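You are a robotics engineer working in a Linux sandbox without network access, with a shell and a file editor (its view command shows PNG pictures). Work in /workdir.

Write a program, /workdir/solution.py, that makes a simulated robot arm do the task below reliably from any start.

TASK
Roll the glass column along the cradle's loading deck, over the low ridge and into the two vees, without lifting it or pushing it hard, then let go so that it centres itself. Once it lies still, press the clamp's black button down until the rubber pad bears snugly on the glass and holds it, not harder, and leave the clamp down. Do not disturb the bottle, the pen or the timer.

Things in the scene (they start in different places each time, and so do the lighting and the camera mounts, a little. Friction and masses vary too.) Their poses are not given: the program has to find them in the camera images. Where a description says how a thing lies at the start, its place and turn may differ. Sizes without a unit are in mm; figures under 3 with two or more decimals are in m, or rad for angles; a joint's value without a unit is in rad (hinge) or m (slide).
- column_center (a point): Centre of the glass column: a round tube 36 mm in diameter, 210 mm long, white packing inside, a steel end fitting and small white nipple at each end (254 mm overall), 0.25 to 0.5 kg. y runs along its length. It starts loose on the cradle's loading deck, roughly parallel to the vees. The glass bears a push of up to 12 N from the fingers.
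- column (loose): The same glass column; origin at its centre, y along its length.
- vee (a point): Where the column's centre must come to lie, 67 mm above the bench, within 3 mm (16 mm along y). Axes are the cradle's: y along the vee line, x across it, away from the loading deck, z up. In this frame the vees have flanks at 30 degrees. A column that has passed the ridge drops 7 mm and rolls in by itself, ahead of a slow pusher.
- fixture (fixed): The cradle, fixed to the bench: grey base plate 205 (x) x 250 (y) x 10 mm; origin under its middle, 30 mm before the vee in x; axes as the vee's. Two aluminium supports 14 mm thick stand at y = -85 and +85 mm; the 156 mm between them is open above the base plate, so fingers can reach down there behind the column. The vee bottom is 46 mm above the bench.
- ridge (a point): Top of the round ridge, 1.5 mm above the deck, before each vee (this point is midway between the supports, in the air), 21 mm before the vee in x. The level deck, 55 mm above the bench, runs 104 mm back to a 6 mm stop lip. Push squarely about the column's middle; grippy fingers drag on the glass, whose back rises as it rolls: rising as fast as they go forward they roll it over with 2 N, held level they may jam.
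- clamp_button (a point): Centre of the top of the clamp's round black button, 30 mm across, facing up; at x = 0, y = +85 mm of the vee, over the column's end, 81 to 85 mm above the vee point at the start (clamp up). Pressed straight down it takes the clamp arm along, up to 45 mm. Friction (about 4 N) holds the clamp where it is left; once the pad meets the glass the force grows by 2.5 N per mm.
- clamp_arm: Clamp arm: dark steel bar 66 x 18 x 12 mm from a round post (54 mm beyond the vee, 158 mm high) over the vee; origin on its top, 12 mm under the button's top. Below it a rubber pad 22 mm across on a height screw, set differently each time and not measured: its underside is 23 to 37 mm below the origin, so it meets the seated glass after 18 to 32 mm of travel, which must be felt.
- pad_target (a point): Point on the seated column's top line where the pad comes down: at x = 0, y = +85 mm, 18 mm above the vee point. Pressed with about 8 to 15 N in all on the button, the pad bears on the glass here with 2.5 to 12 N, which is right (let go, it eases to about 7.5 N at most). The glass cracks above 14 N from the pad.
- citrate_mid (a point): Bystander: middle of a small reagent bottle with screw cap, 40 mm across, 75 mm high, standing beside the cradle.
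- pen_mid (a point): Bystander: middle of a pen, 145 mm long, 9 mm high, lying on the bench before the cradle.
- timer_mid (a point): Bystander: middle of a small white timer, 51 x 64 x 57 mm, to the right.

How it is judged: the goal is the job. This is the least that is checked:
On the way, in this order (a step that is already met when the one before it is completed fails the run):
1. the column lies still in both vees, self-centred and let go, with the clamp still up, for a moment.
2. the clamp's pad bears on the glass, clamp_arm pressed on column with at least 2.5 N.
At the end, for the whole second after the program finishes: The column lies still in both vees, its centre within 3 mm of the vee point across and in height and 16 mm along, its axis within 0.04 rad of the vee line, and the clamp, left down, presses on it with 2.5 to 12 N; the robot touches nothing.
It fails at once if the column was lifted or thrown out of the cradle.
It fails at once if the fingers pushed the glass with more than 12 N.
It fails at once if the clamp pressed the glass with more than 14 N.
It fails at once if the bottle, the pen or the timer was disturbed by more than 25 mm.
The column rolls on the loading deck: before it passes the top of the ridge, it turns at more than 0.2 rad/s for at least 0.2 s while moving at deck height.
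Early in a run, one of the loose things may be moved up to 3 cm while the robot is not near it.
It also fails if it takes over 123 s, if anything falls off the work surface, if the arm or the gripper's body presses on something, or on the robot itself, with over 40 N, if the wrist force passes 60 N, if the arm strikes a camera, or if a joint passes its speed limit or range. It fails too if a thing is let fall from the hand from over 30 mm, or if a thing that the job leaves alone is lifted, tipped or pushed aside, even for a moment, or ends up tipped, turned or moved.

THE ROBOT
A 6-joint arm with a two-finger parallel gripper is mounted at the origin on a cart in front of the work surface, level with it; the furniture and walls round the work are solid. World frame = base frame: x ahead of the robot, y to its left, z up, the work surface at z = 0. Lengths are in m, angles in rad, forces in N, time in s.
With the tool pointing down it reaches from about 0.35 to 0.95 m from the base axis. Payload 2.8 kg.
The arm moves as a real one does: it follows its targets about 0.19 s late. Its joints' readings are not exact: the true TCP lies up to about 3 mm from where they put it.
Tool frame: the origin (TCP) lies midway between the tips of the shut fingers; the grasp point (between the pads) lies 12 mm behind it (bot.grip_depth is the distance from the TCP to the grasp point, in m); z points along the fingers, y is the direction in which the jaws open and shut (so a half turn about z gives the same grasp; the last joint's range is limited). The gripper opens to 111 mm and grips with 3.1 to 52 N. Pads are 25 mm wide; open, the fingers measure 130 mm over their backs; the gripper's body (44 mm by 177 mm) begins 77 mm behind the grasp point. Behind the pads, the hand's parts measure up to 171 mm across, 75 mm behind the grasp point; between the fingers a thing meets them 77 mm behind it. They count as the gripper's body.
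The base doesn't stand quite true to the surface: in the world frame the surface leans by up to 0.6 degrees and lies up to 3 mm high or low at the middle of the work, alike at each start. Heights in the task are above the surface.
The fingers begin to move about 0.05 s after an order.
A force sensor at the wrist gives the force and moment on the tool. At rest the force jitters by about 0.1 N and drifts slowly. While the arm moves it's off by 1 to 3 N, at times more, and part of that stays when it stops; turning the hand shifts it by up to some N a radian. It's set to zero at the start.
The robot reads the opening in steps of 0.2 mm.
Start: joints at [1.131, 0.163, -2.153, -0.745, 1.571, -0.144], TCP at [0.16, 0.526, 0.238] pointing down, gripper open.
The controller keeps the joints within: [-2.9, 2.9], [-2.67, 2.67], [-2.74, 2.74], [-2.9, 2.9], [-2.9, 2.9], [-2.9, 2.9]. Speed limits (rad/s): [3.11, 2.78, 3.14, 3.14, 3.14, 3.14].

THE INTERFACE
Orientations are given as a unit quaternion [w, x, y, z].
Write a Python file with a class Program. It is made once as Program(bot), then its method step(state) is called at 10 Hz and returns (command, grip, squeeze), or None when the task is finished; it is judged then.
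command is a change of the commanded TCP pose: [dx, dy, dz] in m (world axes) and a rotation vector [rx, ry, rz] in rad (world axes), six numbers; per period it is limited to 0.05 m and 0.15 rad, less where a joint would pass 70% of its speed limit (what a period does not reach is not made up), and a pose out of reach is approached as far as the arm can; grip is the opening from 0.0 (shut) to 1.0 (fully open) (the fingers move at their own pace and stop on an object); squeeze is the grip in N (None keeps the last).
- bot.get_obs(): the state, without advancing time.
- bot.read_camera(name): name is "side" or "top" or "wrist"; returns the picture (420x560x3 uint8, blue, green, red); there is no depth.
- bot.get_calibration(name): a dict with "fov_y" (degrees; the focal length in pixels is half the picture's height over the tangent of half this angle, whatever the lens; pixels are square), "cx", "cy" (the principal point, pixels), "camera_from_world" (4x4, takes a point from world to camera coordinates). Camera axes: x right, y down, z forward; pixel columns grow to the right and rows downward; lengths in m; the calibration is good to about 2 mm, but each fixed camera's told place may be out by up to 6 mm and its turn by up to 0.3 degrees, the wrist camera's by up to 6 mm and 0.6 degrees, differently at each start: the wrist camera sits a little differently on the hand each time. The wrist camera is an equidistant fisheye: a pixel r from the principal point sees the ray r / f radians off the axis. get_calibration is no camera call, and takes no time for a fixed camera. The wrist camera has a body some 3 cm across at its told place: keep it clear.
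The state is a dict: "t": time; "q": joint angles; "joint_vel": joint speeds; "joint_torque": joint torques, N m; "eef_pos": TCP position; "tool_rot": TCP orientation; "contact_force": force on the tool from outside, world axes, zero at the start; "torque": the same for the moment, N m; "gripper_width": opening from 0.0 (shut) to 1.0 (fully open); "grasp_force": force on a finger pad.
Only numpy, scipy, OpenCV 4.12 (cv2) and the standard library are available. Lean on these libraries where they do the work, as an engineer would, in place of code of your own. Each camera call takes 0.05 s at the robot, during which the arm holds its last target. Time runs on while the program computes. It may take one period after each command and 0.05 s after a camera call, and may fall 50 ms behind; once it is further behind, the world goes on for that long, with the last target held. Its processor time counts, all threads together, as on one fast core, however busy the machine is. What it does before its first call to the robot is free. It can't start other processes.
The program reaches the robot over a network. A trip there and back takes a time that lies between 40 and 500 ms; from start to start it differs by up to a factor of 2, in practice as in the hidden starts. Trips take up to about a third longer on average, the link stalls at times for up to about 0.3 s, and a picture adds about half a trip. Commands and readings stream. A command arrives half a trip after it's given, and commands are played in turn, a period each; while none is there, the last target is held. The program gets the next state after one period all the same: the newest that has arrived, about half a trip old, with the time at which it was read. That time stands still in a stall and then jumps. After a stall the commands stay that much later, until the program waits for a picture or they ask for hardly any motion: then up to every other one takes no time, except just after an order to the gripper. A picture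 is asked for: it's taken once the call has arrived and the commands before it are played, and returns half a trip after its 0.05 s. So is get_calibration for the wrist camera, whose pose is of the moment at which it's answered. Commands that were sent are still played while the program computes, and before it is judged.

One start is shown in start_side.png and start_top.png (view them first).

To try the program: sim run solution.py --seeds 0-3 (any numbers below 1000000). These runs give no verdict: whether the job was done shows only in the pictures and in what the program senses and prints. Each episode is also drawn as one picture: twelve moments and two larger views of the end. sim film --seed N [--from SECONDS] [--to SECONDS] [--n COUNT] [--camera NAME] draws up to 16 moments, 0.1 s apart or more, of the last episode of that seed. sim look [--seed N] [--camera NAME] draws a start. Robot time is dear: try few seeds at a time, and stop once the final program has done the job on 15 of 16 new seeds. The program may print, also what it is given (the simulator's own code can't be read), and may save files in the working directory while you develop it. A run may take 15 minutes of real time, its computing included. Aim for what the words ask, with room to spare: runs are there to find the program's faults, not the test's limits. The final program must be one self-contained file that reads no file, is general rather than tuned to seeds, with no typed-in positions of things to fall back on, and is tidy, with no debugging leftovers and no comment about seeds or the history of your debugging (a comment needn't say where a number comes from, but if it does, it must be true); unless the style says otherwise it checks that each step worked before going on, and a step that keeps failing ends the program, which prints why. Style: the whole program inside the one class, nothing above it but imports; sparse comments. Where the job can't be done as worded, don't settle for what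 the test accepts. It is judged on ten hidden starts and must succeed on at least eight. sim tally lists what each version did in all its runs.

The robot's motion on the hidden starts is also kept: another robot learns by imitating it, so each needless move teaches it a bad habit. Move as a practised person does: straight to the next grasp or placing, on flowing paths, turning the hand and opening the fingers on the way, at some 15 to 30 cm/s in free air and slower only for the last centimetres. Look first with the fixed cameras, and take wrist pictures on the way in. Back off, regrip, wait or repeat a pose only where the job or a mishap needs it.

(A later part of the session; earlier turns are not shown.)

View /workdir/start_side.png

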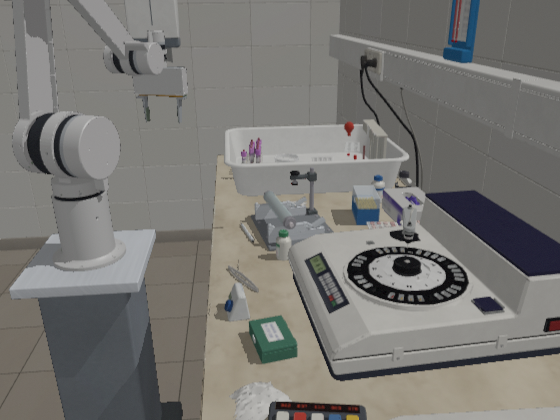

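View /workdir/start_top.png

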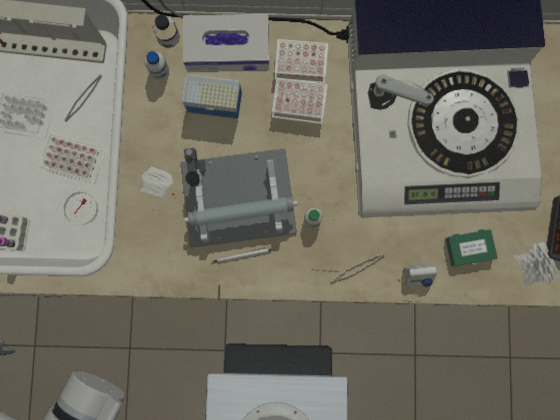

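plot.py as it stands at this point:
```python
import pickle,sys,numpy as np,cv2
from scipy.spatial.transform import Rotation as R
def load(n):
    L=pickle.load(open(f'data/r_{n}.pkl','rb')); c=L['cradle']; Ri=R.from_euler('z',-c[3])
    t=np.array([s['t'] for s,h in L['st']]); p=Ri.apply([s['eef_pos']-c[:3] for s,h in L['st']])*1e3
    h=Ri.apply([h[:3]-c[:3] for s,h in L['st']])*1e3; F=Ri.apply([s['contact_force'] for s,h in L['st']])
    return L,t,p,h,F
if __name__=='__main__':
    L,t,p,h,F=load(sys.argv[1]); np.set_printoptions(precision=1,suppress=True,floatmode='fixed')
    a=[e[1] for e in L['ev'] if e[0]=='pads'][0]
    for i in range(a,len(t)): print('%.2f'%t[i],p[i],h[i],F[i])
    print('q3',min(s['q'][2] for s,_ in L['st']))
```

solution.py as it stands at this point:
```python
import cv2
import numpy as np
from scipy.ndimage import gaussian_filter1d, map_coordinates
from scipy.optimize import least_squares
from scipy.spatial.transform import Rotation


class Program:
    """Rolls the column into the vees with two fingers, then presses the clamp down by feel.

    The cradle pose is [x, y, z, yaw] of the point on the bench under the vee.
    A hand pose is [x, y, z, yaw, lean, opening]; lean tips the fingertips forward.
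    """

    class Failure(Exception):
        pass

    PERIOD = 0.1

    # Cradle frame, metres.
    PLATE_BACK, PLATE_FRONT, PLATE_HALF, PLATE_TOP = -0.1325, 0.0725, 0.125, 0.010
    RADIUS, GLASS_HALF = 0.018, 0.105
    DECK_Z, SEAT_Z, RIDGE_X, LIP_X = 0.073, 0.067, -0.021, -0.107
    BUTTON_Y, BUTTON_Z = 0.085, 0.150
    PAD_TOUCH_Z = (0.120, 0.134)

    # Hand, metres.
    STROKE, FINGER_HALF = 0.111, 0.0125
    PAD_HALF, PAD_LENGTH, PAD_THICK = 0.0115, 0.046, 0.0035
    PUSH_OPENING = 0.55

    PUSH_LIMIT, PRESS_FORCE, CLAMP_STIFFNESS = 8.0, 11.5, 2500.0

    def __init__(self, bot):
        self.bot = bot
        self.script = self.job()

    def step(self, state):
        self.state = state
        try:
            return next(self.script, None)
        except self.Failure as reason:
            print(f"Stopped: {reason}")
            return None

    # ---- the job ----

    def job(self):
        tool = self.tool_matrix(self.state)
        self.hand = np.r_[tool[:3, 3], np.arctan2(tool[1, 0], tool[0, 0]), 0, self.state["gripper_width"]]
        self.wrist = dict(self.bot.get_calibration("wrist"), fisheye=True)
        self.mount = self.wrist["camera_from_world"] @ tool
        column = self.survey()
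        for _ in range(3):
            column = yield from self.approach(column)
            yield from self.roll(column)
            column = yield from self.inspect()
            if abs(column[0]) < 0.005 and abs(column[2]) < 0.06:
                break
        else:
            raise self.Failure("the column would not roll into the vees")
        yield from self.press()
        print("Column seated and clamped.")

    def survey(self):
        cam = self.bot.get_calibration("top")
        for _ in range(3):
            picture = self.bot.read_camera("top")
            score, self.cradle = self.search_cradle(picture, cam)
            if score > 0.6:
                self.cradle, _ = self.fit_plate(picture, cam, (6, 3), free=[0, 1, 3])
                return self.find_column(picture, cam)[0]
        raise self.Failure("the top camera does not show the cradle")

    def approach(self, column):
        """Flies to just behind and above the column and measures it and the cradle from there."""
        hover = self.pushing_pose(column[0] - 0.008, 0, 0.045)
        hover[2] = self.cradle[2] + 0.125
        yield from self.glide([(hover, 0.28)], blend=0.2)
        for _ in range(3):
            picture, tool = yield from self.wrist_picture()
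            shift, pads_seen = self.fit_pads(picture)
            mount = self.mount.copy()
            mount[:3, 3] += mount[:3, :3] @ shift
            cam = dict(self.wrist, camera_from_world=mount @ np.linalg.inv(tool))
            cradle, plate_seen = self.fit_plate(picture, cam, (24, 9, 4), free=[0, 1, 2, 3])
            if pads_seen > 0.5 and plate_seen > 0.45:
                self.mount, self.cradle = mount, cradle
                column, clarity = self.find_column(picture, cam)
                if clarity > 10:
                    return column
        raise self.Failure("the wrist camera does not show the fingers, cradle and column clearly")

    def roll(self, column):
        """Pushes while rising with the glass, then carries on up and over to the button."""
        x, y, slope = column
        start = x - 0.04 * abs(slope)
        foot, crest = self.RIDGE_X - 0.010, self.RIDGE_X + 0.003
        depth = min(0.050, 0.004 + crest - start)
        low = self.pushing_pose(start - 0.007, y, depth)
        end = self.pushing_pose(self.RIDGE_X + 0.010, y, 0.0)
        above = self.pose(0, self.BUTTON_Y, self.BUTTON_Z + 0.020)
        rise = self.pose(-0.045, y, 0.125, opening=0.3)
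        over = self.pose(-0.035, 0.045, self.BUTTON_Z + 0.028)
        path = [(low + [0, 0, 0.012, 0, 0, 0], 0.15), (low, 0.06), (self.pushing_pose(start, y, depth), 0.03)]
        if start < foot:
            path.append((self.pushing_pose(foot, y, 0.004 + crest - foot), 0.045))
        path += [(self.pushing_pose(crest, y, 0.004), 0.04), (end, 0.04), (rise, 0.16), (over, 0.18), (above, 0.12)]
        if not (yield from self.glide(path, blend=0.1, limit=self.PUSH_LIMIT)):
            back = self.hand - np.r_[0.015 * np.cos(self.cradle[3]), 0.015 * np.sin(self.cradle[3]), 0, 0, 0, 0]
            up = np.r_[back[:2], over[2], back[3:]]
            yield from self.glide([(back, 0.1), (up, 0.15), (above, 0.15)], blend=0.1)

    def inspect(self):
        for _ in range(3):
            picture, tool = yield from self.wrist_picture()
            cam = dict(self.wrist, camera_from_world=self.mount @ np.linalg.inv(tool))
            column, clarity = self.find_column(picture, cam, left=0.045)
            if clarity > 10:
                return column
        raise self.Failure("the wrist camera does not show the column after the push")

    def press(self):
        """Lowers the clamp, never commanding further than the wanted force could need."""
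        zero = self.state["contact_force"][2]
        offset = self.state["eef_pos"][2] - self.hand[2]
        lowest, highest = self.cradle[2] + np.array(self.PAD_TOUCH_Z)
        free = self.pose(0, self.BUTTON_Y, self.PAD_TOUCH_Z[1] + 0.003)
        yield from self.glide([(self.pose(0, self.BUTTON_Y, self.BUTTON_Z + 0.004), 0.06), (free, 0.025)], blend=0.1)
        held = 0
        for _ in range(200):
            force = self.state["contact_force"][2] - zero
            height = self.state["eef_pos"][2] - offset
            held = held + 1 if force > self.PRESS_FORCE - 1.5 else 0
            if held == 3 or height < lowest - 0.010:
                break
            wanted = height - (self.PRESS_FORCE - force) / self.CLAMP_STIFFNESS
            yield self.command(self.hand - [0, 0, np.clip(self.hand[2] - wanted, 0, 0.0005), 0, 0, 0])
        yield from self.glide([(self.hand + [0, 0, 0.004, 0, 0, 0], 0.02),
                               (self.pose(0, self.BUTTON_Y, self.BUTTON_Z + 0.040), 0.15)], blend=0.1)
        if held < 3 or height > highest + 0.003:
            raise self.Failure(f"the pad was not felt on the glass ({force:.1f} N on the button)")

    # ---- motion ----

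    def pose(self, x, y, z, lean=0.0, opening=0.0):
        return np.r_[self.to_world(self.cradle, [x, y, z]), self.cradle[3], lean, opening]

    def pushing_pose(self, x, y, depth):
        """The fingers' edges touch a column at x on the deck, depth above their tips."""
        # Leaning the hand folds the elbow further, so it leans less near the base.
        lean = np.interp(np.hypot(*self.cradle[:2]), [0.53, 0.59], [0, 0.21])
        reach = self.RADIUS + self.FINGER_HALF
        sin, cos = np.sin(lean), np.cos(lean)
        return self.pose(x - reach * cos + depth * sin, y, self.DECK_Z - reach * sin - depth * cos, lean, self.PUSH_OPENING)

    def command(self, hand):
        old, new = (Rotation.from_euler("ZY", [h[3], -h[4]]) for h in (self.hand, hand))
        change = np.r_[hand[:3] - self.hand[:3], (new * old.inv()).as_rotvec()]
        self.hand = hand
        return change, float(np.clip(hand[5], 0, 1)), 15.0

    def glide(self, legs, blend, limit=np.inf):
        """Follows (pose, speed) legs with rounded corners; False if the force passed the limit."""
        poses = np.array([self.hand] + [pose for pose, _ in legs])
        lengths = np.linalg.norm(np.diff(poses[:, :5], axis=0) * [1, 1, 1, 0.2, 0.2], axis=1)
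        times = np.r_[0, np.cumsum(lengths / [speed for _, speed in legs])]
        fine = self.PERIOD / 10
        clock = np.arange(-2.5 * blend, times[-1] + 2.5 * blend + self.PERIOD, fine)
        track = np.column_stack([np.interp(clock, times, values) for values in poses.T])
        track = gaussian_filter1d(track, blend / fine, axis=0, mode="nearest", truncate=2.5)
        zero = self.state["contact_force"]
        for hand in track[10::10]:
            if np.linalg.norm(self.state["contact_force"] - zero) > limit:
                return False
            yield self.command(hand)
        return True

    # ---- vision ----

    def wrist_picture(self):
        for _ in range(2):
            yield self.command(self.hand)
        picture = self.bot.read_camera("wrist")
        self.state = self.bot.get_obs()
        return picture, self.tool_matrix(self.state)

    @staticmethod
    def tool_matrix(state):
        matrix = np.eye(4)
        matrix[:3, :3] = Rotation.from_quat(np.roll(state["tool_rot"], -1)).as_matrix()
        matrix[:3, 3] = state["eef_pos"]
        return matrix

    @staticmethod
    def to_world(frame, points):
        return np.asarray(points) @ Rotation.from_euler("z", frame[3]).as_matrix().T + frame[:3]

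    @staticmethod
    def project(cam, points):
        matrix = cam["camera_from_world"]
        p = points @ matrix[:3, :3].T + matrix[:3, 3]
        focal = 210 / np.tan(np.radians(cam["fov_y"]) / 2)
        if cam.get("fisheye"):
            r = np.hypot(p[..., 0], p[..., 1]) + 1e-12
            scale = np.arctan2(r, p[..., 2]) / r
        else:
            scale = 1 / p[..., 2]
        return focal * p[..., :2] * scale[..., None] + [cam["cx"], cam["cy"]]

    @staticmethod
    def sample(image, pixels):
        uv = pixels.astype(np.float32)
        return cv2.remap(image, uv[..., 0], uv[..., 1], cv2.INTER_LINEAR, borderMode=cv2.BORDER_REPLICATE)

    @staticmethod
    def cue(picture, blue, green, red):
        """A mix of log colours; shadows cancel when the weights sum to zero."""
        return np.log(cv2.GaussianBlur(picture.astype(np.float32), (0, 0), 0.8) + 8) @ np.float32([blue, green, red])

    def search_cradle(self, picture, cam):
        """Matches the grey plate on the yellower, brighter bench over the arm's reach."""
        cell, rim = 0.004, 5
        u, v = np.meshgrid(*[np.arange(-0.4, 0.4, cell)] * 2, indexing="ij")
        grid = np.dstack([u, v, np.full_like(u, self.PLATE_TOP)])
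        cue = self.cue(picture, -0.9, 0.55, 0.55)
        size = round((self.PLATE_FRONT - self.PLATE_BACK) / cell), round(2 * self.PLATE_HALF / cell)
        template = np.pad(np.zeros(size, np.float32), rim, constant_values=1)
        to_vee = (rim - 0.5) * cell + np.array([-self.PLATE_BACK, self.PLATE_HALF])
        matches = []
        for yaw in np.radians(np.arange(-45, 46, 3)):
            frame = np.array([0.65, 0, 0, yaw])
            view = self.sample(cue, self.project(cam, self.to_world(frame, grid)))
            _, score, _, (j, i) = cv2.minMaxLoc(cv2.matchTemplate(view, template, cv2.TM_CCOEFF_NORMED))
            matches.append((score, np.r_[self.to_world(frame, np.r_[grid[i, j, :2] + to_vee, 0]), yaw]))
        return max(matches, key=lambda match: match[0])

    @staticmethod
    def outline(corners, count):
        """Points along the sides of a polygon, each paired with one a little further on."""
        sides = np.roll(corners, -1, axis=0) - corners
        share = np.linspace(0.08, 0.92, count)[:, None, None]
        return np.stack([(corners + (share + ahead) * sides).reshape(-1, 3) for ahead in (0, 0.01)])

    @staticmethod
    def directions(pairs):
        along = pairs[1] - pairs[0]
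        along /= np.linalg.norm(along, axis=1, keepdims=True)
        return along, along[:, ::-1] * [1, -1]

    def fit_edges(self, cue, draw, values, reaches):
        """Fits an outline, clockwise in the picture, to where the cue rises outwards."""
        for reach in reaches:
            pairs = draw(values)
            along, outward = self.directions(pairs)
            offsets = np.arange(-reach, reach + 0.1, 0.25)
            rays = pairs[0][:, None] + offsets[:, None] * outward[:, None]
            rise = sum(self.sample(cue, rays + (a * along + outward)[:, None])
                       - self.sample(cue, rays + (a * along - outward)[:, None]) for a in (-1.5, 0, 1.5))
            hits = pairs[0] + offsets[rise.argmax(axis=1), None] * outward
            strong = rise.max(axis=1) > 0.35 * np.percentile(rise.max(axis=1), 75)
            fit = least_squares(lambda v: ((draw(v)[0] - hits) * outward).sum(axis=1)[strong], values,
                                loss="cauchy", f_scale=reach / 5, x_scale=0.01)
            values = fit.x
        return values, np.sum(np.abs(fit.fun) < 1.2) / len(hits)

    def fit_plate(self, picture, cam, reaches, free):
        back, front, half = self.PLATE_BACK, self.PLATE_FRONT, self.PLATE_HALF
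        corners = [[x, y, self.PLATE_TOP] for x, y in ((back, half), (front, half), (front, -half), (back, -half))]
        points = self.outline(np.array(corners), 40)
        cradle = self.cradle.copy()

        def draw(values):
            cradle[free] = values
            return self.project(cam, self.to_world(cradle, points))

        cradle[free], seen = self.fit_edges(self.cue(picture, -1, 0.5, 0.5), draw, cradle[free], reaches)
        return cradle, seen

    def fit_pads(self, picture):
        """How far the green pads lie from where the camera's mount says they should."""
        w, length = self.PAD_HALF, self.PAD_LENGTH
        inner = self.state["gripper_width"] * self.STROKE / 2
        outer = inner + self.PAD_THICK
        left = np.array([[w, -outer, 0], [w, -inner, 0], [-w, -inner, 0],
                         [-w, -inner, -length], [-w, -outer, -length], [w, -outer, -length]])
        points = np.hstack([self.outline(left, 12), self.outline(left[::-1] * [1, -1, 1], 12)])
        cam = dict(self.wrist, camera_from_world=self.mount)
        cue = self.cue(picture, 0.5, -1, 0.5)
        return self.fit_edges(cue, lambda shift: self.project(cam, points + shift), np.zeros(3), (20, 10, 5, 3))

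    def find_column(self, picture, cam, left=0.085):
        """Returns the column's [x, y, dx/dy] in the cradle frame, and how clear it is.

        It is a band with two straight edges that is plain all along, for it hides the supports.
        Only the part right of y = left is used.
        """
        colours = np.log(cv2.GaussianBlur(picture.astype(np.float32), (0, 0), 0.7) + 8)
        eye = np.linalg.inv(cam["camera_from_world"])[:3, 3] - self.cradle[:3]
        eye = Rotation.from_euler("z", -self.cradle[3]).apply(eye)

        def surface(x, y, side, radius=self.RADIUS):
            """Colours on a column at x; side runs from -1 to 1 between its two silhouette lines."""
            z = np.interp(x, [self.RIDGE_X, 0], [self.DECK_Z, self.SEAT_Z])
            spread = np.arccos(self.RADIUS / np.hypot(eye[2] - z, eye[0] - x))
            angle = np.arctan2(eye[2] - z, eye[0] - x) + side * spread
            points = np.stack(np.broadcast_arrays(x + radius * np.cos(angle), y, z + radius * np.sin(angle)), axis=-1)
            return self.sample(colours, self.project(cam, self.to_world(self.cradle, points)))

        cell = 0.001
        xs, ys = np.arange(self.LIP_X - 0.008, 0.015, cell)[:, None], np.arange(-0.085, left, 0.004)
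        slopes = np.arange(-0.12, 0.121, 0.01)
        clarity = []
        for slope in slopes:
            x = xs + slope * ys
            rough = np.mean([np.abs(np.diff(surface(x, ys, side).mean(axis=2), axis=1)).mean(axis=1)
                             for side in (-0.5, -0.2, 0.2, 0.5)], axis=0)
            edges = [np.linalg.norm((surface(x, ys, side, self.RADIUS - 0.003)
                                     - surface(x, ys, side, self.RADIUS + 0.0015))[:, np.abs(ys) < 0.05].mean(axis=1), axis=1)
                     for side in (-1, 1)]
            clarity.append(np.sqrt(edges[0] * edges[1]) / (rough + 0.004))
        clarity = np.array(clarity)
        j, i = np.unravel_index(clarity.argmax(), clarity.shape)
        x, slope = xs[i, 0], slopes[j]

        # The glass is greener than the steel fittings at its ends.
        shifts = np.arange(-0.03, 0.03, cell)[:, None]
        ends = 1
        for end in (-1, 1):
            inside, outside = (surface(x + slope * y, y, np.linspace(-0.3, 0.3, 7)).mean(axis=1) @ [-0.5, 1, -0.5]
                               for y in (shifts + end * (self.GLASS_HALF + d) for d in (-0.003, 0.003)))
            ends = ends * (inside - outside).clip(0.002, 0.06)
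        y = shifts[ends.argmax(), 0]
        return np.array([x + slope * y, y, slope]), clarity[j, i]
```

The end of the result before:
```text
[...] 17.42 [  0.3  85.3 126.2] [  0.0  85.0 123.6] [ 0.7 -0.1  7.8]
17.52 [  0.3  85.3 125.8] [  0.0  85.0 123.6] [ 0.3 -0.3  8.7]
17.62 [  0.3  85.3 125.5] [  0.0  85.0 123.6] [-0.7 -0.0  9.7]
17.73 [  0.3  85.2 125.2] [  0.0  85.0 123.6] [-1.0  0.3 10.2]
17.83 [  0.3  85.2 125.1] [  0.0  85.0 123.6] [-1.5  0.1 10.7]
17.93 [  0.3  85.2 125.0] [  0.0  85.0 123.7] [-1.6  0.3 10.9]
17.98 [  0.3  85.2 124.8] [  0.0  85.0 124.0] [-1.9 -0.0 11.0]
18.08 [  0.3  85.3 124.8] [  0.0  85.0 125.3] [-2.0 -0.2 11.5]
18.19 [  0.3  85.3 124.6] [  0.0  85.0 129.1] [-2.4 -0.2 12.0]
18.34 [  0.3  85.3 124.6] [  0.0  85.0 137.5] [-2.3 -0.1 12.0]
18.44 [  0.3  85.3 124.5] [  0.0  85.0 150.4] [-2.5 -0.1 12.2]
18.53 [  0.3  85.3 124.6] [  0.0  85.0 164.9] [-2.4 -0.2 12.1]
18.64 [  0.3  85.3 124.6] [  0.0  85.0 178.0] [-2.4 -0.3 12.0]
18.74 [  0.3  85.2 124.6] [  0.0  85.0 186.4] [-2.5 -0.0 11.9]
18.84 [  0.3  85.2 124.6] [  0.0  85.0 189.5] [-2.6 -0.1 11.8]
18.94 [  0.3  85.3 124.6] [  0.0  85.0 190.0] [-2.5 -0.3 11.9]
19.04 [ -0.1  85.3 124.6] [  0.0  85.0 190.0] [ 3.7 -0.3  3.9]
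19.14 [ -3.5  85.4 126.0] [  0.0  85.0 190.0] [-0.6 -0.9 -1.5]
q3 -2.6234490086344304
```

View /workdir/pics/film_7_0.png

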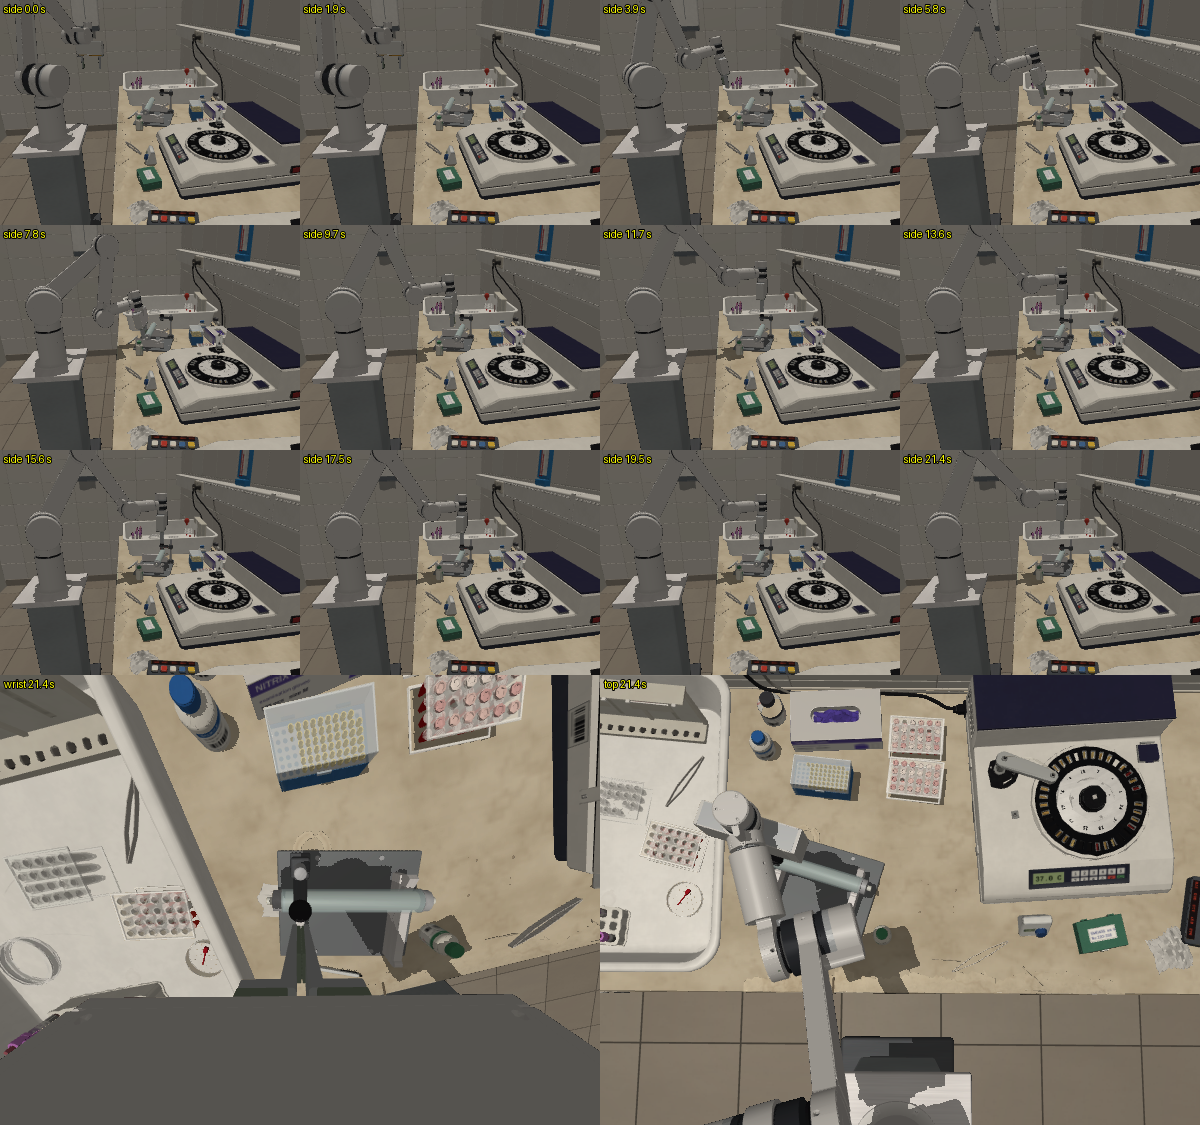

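```bash
cd /workdir; python3 - <<'E'
s=open('solution.py').read()
def rep(a,b):
    global s
    assert a in s,a
    s=s.replace(a,b)
rep("""        hover = self.pushing_pose(column[0] - 0.008, 0, 0.045)
        hover[2] = self.cradle[2] + 0.125
        yield from self.glide([(hover, 0.28)], blend=0.2)
""","""        yield from self.glide([(self.pushing_pose(column[0] - self.GAP, 0, -0.055), 0.28)], blend=0.2)
""")
i=s.index("        x, y, slope = column\n"); j=s.index("    def inspect")
s=s[:i]+'''        y = np.clip(column[1], -0.02, 0.02)
        start = column[0] - 0.04 * abs(column[2])
        foot, crest = self.RIDGE_X - 0.010, self.RIDGE_X + 0.003

        def contact(x):
            # The fingers rise as fast as they advance, less so on the deck where they are too short for it.
            return self.pushing_pose(x, y, min(0.050, 0.004 + crest - x))

        depth = min(0.050, 0.004 + crest - start)
        path = [(self.pushing_pose(start - self.GAP, y, d), speed)
                for d, speed in ((-0.040, 0.12), (depth - 0.012, 0.15), (depth, 0.06))]
        path += [(contact(start), 0.03)] + [(contact(x), 0.045) for x in (foot, crest) if x > start]
        over = self.pose(-0.035, 0.045, self.BUTTON_Z + 0.028)
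        above = self.pose(0, self.BUTTON_Y, self.BUTTON_Z + 0.020)
        path += [(self.pushing_pose(self.RIDGE_X + 0.010, y, 0), 0.04),
                 (self.pose(-0.045, y, 0.125, opening=0.3), 0.16), (over, 0.18), (above, 0.12)]
        if not (yield from self.glide(path, blend=0.1, limit=self.PUSH_LIMIT)):
            back = self.hand - np.r_[0.015 * np.cos(self.cradle[3]), 0.015 * np.sin(self.cradle[3]), 0, 0, 0, 0]
            up = np.r_[back[:2], over[2], back[3:]]
            yield from self.glide([(back, 0.1), (up, 0.15), (above, 0.15)], blend=0.1)

'''+s[j:]
i=s.index("        free = self.pose(0, self.BUTTON_Y, self.PAD_TOUCH_Z[1]"); j=s.index("        yield from self.glide([(self.hand + [0, 0, 0.004")
s=s[:i]+'''        held = 0
        for count in range(250):
            force = self.state["contact_force"][2] - zero
            height = self.state["eef_pos"][2] - offset
            held = held + 1 if force > self.PRESS_FORCE - 1.5 else 0
            if held == 3 or height < lowest - 0.008:
                break
            wanted = min(highest, height - (self.PRESS_FORCE - force) / self.CLAMP_STIFFNESS)
            speed = np.clip(1.6 * (self.hand[2] - highest), 0.0035, 0.015 * (count + 1))
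            drop = np.clip(self.hand[2] - wanted, 0, speed * self.PERIOD)
            yield self.command(self.hand - [0, 0, drop, 0, 0, 0])
'''+s[j:]
rep("PAD_HALF, PAD_LENGTH, PAD_THICK = 0.0115, 0.046, 0.0035","PAD_HALF, PAD_THICK, PAD_TIP, PAD_ROOT = 0.0115, 0.0035, -0.002, -0.048")
rep("    PUSH_OPENING = 0.55\n","    PUSH_OPENING, GAP = 0.55, 0.008\n")
rep("w, length = self.PAD_HALF, self.PAD_LENGTH","w, tip, root = self.PAD_HALF, self.PAD_TIP, self.PAD_ROOT")
rep("""[[w, -outer, 0], [w, -inner, 0], [-w, -inner, 0],
                         [-w, -inner, -length], [-w, -outer, -length], [w, -outer, -length]]""","""[[w, -outer, tip], [w, -inner, tip], [-w, -inner, tip],
                         [-w, -inner, root], [-w, -outer, root], [w, -outer, root]]""")
open('solution.py','w').write(s)
E
cat > summ.py <<'E'
import sys,glob,os,numpy as np
from plot import load
np.set_printoptions(precision=1,suppress=True,floatmode='fixed')
for f in sorted(glob.glob('data/r_*'),key=os.path.getmtime)[-int(sys.argv[1]):]:
    n=f[7:-4]; L,t,p,h,F=load(n)
    a=[e[1] for e in L['ev'] if e[0]=='pads'][0]; b=[e[1] for e in L['ev'] if e[0]=='column'][-1]
    low=a+p[a:b,2].argmin(); F0=F[a+1]; N=np.linalg.norm(F-F0,axis=1); i=np.arange(len(t))
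    deck=(i>low)&(i<b)&(p[:,0]<-60)&(p[:,2]<75); ridge=(i>low)&(i<b)&(p[:,0]>=-60)&(p[:,2]<75)
    fz=F[:,2]-F[b+1,2]; on=(i>b)&(fz>3); k=i[on][0]; slide=on&(p[:,2]>136)&(i<fz.argmax())&(i>k+1); fr=np.median(fz[slide])
    top=np.median(fz[fz>fz.max()-1.0]); zend=p[b:,2].min()
    print(n,'desc %.1f deckFx %.1f/%.1f ridge %.1f zmin %.1f | button %.1f..%.1f fric %.1f final %.1f (max %.1f) pad %.1f zend %.1f lat %.1f q3 %.2f'%(N[a:low].max(),(F-F0)[deck,0].mean(),N[deck].max(),N[ridge].max(),p[low,2],p[k,2],p[k-1,2],fr,top,fz[b:].max(),top-fr,zend,np.hypot(*F[b:,:2].T).max(),min(s['q'][2] for s,_ in L['st'])))
E
cat solution.py tail.py > dev.py; sim run dev.py --seeds 1-4 | grep -v drawn; python3 summ.py 4
```

```text
seed 1: ran (22.05 s, 0.38 s of it while the program computed)
  peaks (forces smoothed over 0.04 s; joint_speed as a share of its limit): {'wrist_N': 11.45, 'joint_speed': 0.4}
  printed:
    plate 0.0 (array([0.5917, 0.1401, 0.    , 0.2652]), np.float64(0.9375))
    column 0.0 (array([-0.08 , -0.002,  0.01 ]), np.float32(41.56644))
    pads 5.52 (array([-0.0027, -0.0038,  0.0002]), np.float64(0.7847222222222222))
    plate 5.52 (array([ 0.5966,  0.1296, -0.0036,  0.2665]), np.float64(0.79375))
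    column 5.52 (array([-0.081, -0.001,  0.01 ]), np.float32(78.869835))
    column 11.59 (array([ 0.   , -0.001, -0.01 ]), np.float32(89.91612))
    Column seated and clamped.
    /workdir/data/r_28833.pkl
seed 2: ran (20.37 s, 0.42 s of it while the program computed)
  peaks (forces smoothed over 0.04 s; joint_speed as a share of its limit): {'wrist_N': 11.5, 'joint_speed': 0.4}
  printed:
    plate 0.0 (array([ 0.6096,  0.0343,  0.    , -0.2477]), np.float64(0.94375))
    column 0.0 (array([-0.0737,  0.005 ,  0.05  ]), np.float32(17.394186))
    pads 5.42 (array([-0.0045,  0.0011,  0.0021]), np.float64(0.7708333333333334))
    plate 5.42 (array([ 0.6039,  0.0276, -0.0023, -0.2566]), np.float64(0.7375))
    column 5.42 (array([-0.0718,  0.006 ,  0.04  ]), np.float32(88.14192))
    column 11.15 (array([-0.001,  0.005, -0.   ]), np.float32(97.4017))
    Column seated and clamped.
    /workdir/data/r_61624.pkl
seed 3: ran (19.95 s, 0.39 s of it while the program computed)
  peaks (forces smoothed over 0.04 s; joint_speed as a share of its limit): {'wrist_N': 12.15, 'joint_speed': 0.39}
  printed:
    plate 0.0 (array([0.5767, 0.0455, 0.    , 0.0507]), np.float64(0.9625))
    column 0.0 (array([-0.09 , -0.001,  0.03 ]), np.float32(25.206072))
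    pads 5.76 (array([ 0.0002,  0.0006, -0.0013]), np.float64(0.7708333333333334))
    plate 5.76 (array([ 0.5765,  0.048 , -0.0029,  0.0453]), np.float64(0.8))
    column 5.76 (array([-0.0911, -0.002 ,  0.03  ]), np.float32(56.347202))
    column 11.93 (array([ 0.   , -0.003, -0.   ]), np.float32(79.276855))
    Column seated and clamped.
    /workdir/data/r_51026.pkl
seed 4: ran (19.16 s, 0.4 s of it while the program computed)
  peaks (forces smoothed over 0.04 s; joint_speed as a share of its limit): {'wrist_N': 10.85, 'joint_speed': 0.38}
  printed:
    plate 0.0 (array([ 0.6169,  0.0798,  0.    , -0.2612]), np.float64(0.85))
    column 0.0 (array([-0.0711, -0.003 ,  0.03  ]), np.float32(35.761395))
    pads 5.83 (array([0.0012, 0.0004, 0.0057]), np.float64(0.75))
    plate 5.83 (array([ 0.6225,  0.0754, -0.0036, -0.2518]), np.float64(0.8))
    column 5.83 (array([-0.0711, -0.002 ,  0.04  ]), np.float32(87.35007))
    column 11.72 (array([ 0.001, -0.004, -0.   ]), np.float32(88.23554))
    Column seated and clamped.
    /workdir/data/r_39078.pkl
4 run
51026 desc 2.0 deckFx -0.4/1.5 ridge 2.6 zmin 21.3 | button 152.1..154.8 fric 4.3 final 11.4 (max 11.8) pad 7.1 zend 131.6 lat 5.2 q3 -2.74
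28833 desc 2.2 deckFx -0.3/1.8 ridge 2.2 zmin 18.5 | button 149.0..152.2 fric 4.5 final 11.6 (max 11.8) pad 7.1 zend 122.4 lat 5.2 q3 -2.67
61624 desc 1.7 deckFx -0.1/1.4 ridge 3.1 zmin 18.8 | button 150.6..153.6 fric 4.3 final 11.1 (max 11.3) pad 6.8 zend 124.5 lat 5.3 q3 -2.66
39078 desc 2.3 deckFx -0.3/1.7 ridge 2.2 zmin 19.1 | button 150.3..152.8 fric 4.1 final 10.1 (max 10.8) pad 6.0 zend 131.9 lat 5.0 q3 -2.60
```

```bash
cd /workdir; sim film --seed 3 --from 7.6 --to 12.1 --n 16 --camera wrist; python3 plot.py 51026 | sed -n '1,200p' | awk 'NR%2==0'
```

```text
picture: /workdir/pics/part_0_3.png
6.03 [-132.1   -0.7  127.8] [-137.2   -3.1  122.7] [ 0.2  0.0 -0.2]
6.22 [-132.1   -0.7  127.9] [-136.1   -2.3  105.6] [ 0.1 -0.0 -0.3]
6.42 [-132.1   -0.7  127.8] [-132.0   -2.0   77.4] [ 0.2 -0.0 -0.5]
6.58 [-132.1   -0.7  127.8] [-127.0   -2.0   48.3] [ 0.2  0.1 -0.3]
6.78 [-131.5   -0.7  127.5] [-123.1   -2.0   26.8] [ 0.4 -0.1 -0.2]
6.96 [-130.0   -1.0  120.6] [-119.2   -2.0   19.2] [0.1 0.6 0.3]
7.23 [-126.9   -1.4   85.9] [-113.0   -2.0   19.6] [ 1.0 -0.9 -0.7]
7.42 [-123.4   -2.0   58.6] [-105.5   -2.0   23.5] [ 0.1  0.7 -0.9]
7.59 [-120.4   -2.4   39.6] [-97.7  -2.0  28.0] [-0.2 -0.2 -0.3]
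7.80 [-117.3   -2.3   23.9] [-90.0  -2.0  32.5] [-0.8 -1.7 -0.3]
8.03 [-109.8   -0.1   22.2] [-82.2  -2.0  37.1] [-0.4 -0.7 -0.2]
8.22 [-104.0    0.6   23.6] [-74.4  -2.0  41.6] [-1.1 -0.3 -0.8]
8.42 [-95.4   0.5  29.6] [-66.7  -2.0  46.2] [-0.3 -0.9 -0.6]
8.63 [-87.3   0.6  34.0] [-59.2  -2.0  51.0] [-0.2  0.2 -0.5]
8.83 [-80.0   0.5  38.2] [-52.9  -2.0  57.4] [-0.9  0.2  0.1]
9.00 [-73.5   0.6  42.0] [-46.9  -2.0  63.8] [ 0.6 -0.8 -0.5]
9.22 [-64.8   0.5  47.1] [-42.5  -2.0  74.3] [-0.3  0.0 -0.5]
9.38 [-59.1   0.5  50.5] [-43.2  -1.9  98.5] [-1.8 -0.1  0.2]
9.58 [-52.0   0.6  56.0] [-43.6   3.0 125.8] [-1.5 -0.6  0.7]
9.79 [-45.1   0.6  63.1] [-39.7  22.5 152.6] [-0.6  0.4 -0.3]
9.99 [-40.5   0.5  68.9] [-32.4  44.9 172.7] [-0.2 -0.4 -1.9]
10.18 [-39.1   0.6  81.3] [-18.6  63.7 174.2] [-1.0 -0.1 -0.9]
10.35 [-37.6   1.2 105.6] [ -4.7  79.6 171.1] [-0.7 -0.3 -0.9]
10.50 [-36.5   6.3 128.0] [ -0.1  84.9 170.0] [-1.9 -0.5  0.9]
10.78 [-31.4  32.0 163.3] [ -0.0  85.0 170.0] [-0.9  0.3 -2.3]
11.02 [-18.6  57.0 180.7] [ -0.0  85.0 168.5] [-0.1 -0.5  0.5]
12.22 [  5.1  87.4 172.6] [ -0.0  85.0 161.0] [-0.3 -0.3 -0.5]
12.41 [  5.1  87.4 172.5] [ -0.0  85.0 153.1] [ 0.0 -0.5 -0.5]
12.65 [  5.1  87.4 172.6] [ -0.0  85.0 147.4] [-0.2 -0.3 -0.6]
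12.84 [  4.7  87.5 171.0] [ -0.0  85.0 143.5] [-0.5 -0.1 -0.0]
13.01 [  6.6  87.5 167.9] [ -0.0  85.0 140.7] [ 0.1  0.0 -0.1]
13.20 [  6.7  87.5 160.3] [ -0.0  85.0 138.7] [-0.4  0.0 -0.4]
13.43 [  5.6  87.5 152.1] [ -0.0  85.0 137.3] [-3.2 -0.9  4.1]
13.56 [  5.6  87.5 149.7] [ -0.0  85.0 136.4] [-3.2 -0.7  3.2]
13.77 [  5.5  87.5 145.9] [ -0.0  85.0 135.6] [-2.2 -1.4  4.8]
13.99 [  5.5  87.4 143.0] [ -0.0  85.0 134.9] [-0.5 -0.8  4.5]
14.19 [  5.5  87.4 141.2] [ -0.0  85.0 134.2] [ 0.8 -0.7  4.1]
14.43 [  5.4  87.5 139.9] [ -0.0  85.0 133.7] [ 2.3 -1.7  4.1]
14.60 [  5.4  87.4 139.1] [ -0.0  85.0 133.0] [ 2.3 -1.9  4.0]
14.83 [  5.4  87.5 138.3] [ -0.0  85.0 132.3] [ 3.0 -2.9  4.1]
14.93 [  5.4  87.5 137.9] [ -0.0  85.0 131.7] [ 3.3 -2.1  4.2]
15.18 [  5.3  87.5 137.0] [ -0.0  85.0 131.4] [ 3.7 -1.8  4.2]
15.35 [  5.2  87.6 136.4] [ -0.0  85.0 130.7] [ 3.9 -1.9  4.0]
15.52 [  5.2  87.5 135.9] [ -0.0  85.0 130.0] [ 4.5 -2.1  4.1]
15.81 [  5.3  87.5 135.1] [ -0.0  85.0 129.3] [ 4.6 -2.1  4.1]
15.93 [  5.1  87.6 134.6] [ -0.0  85.0 128.7] [ 3.7 -2.2  4.9]
16.18 [  5.1  87.6 134.0] [ -0.0  85.0 128.5] [ 2.5 -2.6  5.9]
16.44 [  5.1  87.6 133.1] [ -0.0  85.0 128.4] [ 0.5 -2.3  8.1]
16.65 [  5.1  87.6 132.6] [ -0.0  85.0 128.4] [-0.7 -2.5  9.4]
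16.85 [  5.2  87.6 132.1] [ -0.0  85.0 128.3] [-1.7 -2.6 10.2]
17.05 [  5.2  87.6 131.7] [ -0.0  85.0 128.7] [-2.5 -2.4 11.6]
17.18 [  5.1  87.6 131.6] [ -0.0  85.0 133.8] [-2.4 -2.5 11.5]
17.43 [  5.1  87.6 131.6] [ -0.0  85.0 155.1] [-2.4 -2.6 11.4]
17.64 [  5.1  87.6 131.6] [ -0.0  85.0 181.2] [-2.2 -2.4 10.9]
17.82 [  5.1  87.6 131.6] [ -0.0  85.0 189.8] [-2.2 -2.4 10.6]
17.98 [  5.2  87.5 131.6] [ -0.0  85.0 190.0] [-2.3 -2.6 10.9]
```

View /workdir/pics/part_0_3.png

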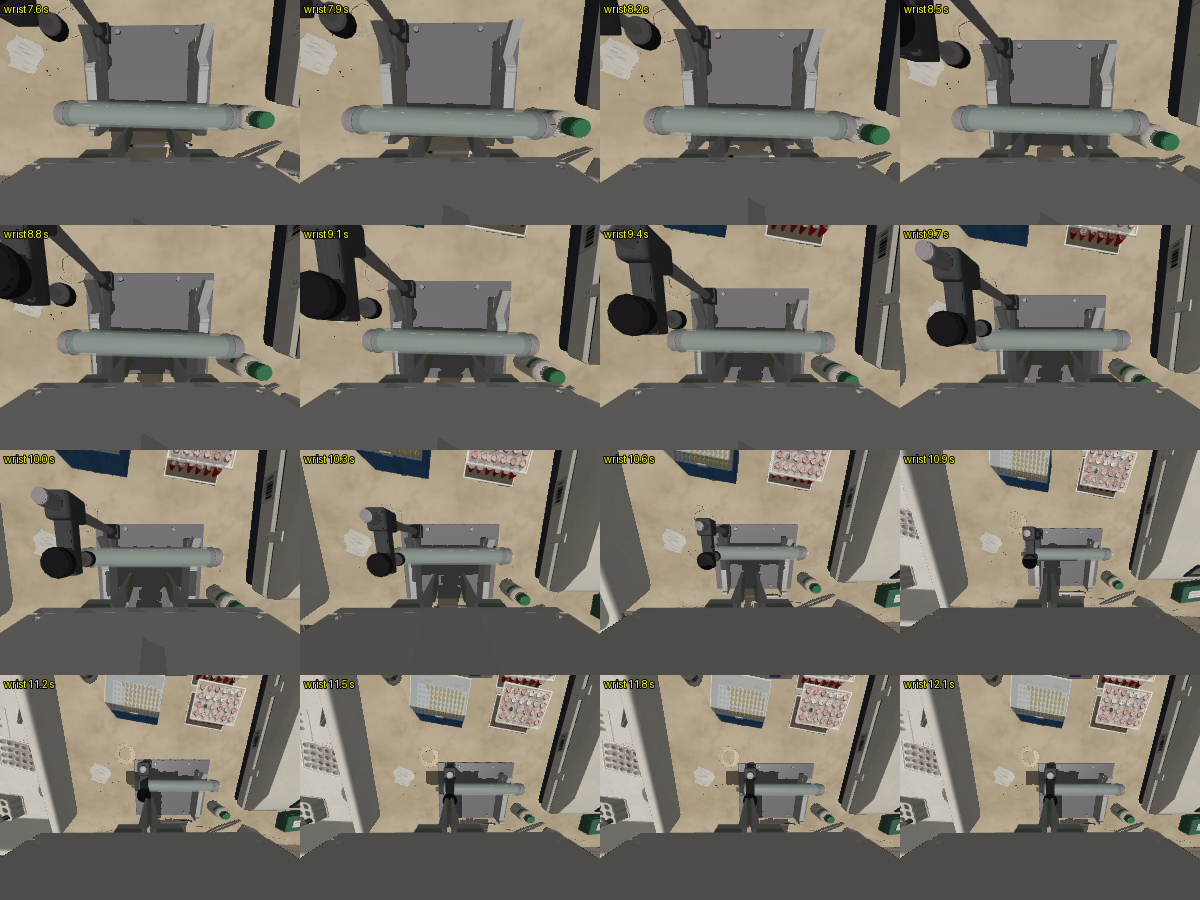

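```bash
cd /workdir; python3 - <<'E'
s=open('solution.py').read()
def rep(a,b):
    global s
    assert a in s,a
    s=s.replace(a,b)
rep("""        tool = self.tool_matrix(self.state)
        self.hand = np.r_[tool[:3, 3], np.arctan2(tool[1, 0], tool[0, 0]), 0, self.state["gripper_width"]]
        self.wrist = dict(self.bot.get_calibration("wrist"), fisheye=True)
        self.mount = self.wrist["camera_from_world"] @ tool
""","""        self.wrist = dict(self.bot.get_calibration("wrist"), fisheye=True)
        self.mount = self.wrist["camera_from_world"] @ self.locate_hand(opening=1.0)
""")
rep("""            column = yield from self.approach(column)
            yield from self.roll(column)
""","""            before = yield from self.approach(column)
            yield from self.roll(before)
""")
rep("""        yield from self.press()
""","""        if min(abs(before[1]), abs(column[1])) > 0.016:
            raise self.Failure("the column lies too far along the vees to be clamped")
        yield from self.press()
""")
rep("""        yield from self.glide([(self.pushing_pose(column[0] - self.GAP, 0,""","""        self.choose_lean(column)
        yield from self.glide([(self.pushing_pose(column[0] - self.GAP, 0,""")
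rep("""        y = np.clip(column[1], -0.02, 0.02)
""","""        self.choose_lean(column)
        y = np.clip(column[1], -0.02, 0.02)
""")
rep("""        # Leaning the hand folds the elbow further, so it leans less near the base.
        lean = np.interp(np.hypot(*self.cradle[:2]), [0.53, 0.59], [0, 0.21])
""","")
rep("""        sin, cos = np.sin(lean), np.cos(lean)
        return self.pose(x - reach * cos + depth * sin, y, self.DECK_Z - reach * sin - depth * cos, lean, self.PUSH_OPENING)
""","""        sin, cos = np.sin(self.lean), np.cos(self.lean)
        return self.pose(x - reach * cos + depth * sin, y, self.DECK_Z - reach * sin - depth * cos,
                         self.lean, self.PUSH_OPENING)
""")
rep("""    def pushing_pose(""","""    def choose_lean(self, column):
        # Touching below the axis helps the glass roll, but leaning folds the elbow to its limit near the base.
        distance = np.hypot(*self.pose(column[0], 0, 0)[:2])
        self.lean = np.interp(distance, [0.465, 0.535], [0, 0.21])

    def locate_hand(self, opening):
        \"\"\"Takes the resting hand's measured pose as the commanded one and returns it as a matrix.\"\"\"
        self.state = self.bot.get_obs()
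        turn = Rotation.from_quat(np.roll(self.state["tool_rot"], -1))
        yaw, pitch, _ = turn.as_euler("ZYX")
        self.hand = np.r_[self.state["eef_pos"], yaw, -pitch, opening]
        return np.block([[turn.as_matrix(), self.hand[:3, None]], [np.zeros(3), 1]])

    def pushing_pose(""")
i=s.index("        self.state = self.bot.get_obs()\n        return picture"); j=s.index("    @staticmethod\n    def to_world")
s=s[:i]+"        return picture, self.locate_hand(self.hand[5])\n\n"+s[j:]
rep("""        offset = self.state["eef_pos"][2] - self.hand[2]
""","")
rep("""self.state["eef_pos"][2] - offset""","""self.state["eef_pos"][2]""")
rep("""np.clip(self.hand[2] - wanted, 0, speed * self.PERIOD)""","""np.clip(self.hand[2] - wanted, 0 if held else 0.00003, speed * self.PERIOD)""")
open('solution.py','w').write(s)
E
cat > tail2.py <<'E'


Logged = Program
class Program(Logged):
    # fault injection: upright hand, and a first push that stops short of the ridge
    n = 0
    def choose_lean(self, c): self.lean = 0.0
    def roll(self, c):
        self.n += 1
        if self.n == 1 and self.cradle[1] > 0.1: self.RIDGE_X = -0.050
        yield from super().roll(c)
        self.RIDGE_X = -0.021
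    def inspect(self):
        a = self.bot.read_camera('wrist'); yield self.command(self.hand)
        c = yield from super().inspect()
        b = self.bot.read_camera('wrist'); p = self.L['pics'][-1][0]
        cv2.imwrite('/workdir/diff.png', np.hstack([p, cv2.convertScaleAbs(cv2.absdiff(p, b), alpha=5)]))
        return c
E
cat solution.py tail.py tail2.py > dev2.py; sim run dev2.py --seeds 1 | grep -v drawn;sim run dev2.py --seeds 3 | grep -v drawn; python3 summ.py 1
```

View /workdir/diff.png

```text
seed 1: ran (33.47 s, 0.58 s of it while the program computed)
  peaks (forces smoothed over 0.04 s; joint_speed as a share of its limit): {'wrist_N': 10.48, 'joint_speed': 0.2}
  printed:
    plate 0.28 (array([0.5917, 0.1401, 0.    , 0.2652]), np.float64(0.9375))
    column 0.28 (array([-0.08 , -0.002,  0.01 ]), np.float32(41.56644))
    pads 5.52 (array([-0.0028, -0.0038,  0.0002]), np.float64(0.7291666666666666))
    plate 5.52 (array([ 0.5971,  0.1297, -0.004 ,  0.2671]), np.float64(0.55625))
    column 5.52 (array([-0.083, -0.001,  0.01 ]), np.float32(80.57624))
    column 11.97 (array([-0.043, -0.003, -0.   ]), np.float32(99.15849))
    pads 15.53 (array([ 0.0001, -0.    ,  0.0001]), np.float64(0.8125))
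    plate 15.53 (array([ 0.5966,  0.1296, -0.0037,  0.2668]), np.float64(0.7625))
    column 15.53 (array([-0.043, -0.001, -0.   ]), np.float32(103.61419))
    column 21.51 (array([0.001, 0.   , 0.01 ]), np.float32(76.637))
    Column seated and clamped.
    /workdir/data/r_28833.pkl
1 run
seed 3: ran (21.52 s, 0.4 s of it while the program computed)
  peaks (forces smoothed over 0.04 s; joint_speed as a share of its limit): {'wrist_N': 9.92, 'joint_speed': 0.23}
  printed:
    plate 0.28 (array([0.5767, 0.0455, 0.    , 0.0507]), np.float64(0.9625))
    column 0.28 (array([-0.09 , -0.001,  0.03 ]), np.float32(25.206072))
    pads 5.76 (array([-0.0001,  0.0005, -0.0013]), np.float64(0.7361111111111112))
    plate 5.76 (array([ 0.5772,  0.0479, -0.0034,  0.0446]), np.float64(0.5625))
    column 5.76 (array([-0.0891, -0.002 ,  0.04  ]), np.float32(157.06082))
    column 13.07 (array([-0.001, -0.001, -0.01 ]), np.float32(73.29123))
    Column seated and clamped.
    /workdir/data/r_51026.pkl
1 run
51026 desc 2.1 deckFx -0.6/1.8 ridge 3.1 zmin 23.5 | button 152.9..153.8 fric 4.6 final 10.2 (max 10.5) pad 5.5 zend 132.8 lat 5.3 q3 -2.63
```

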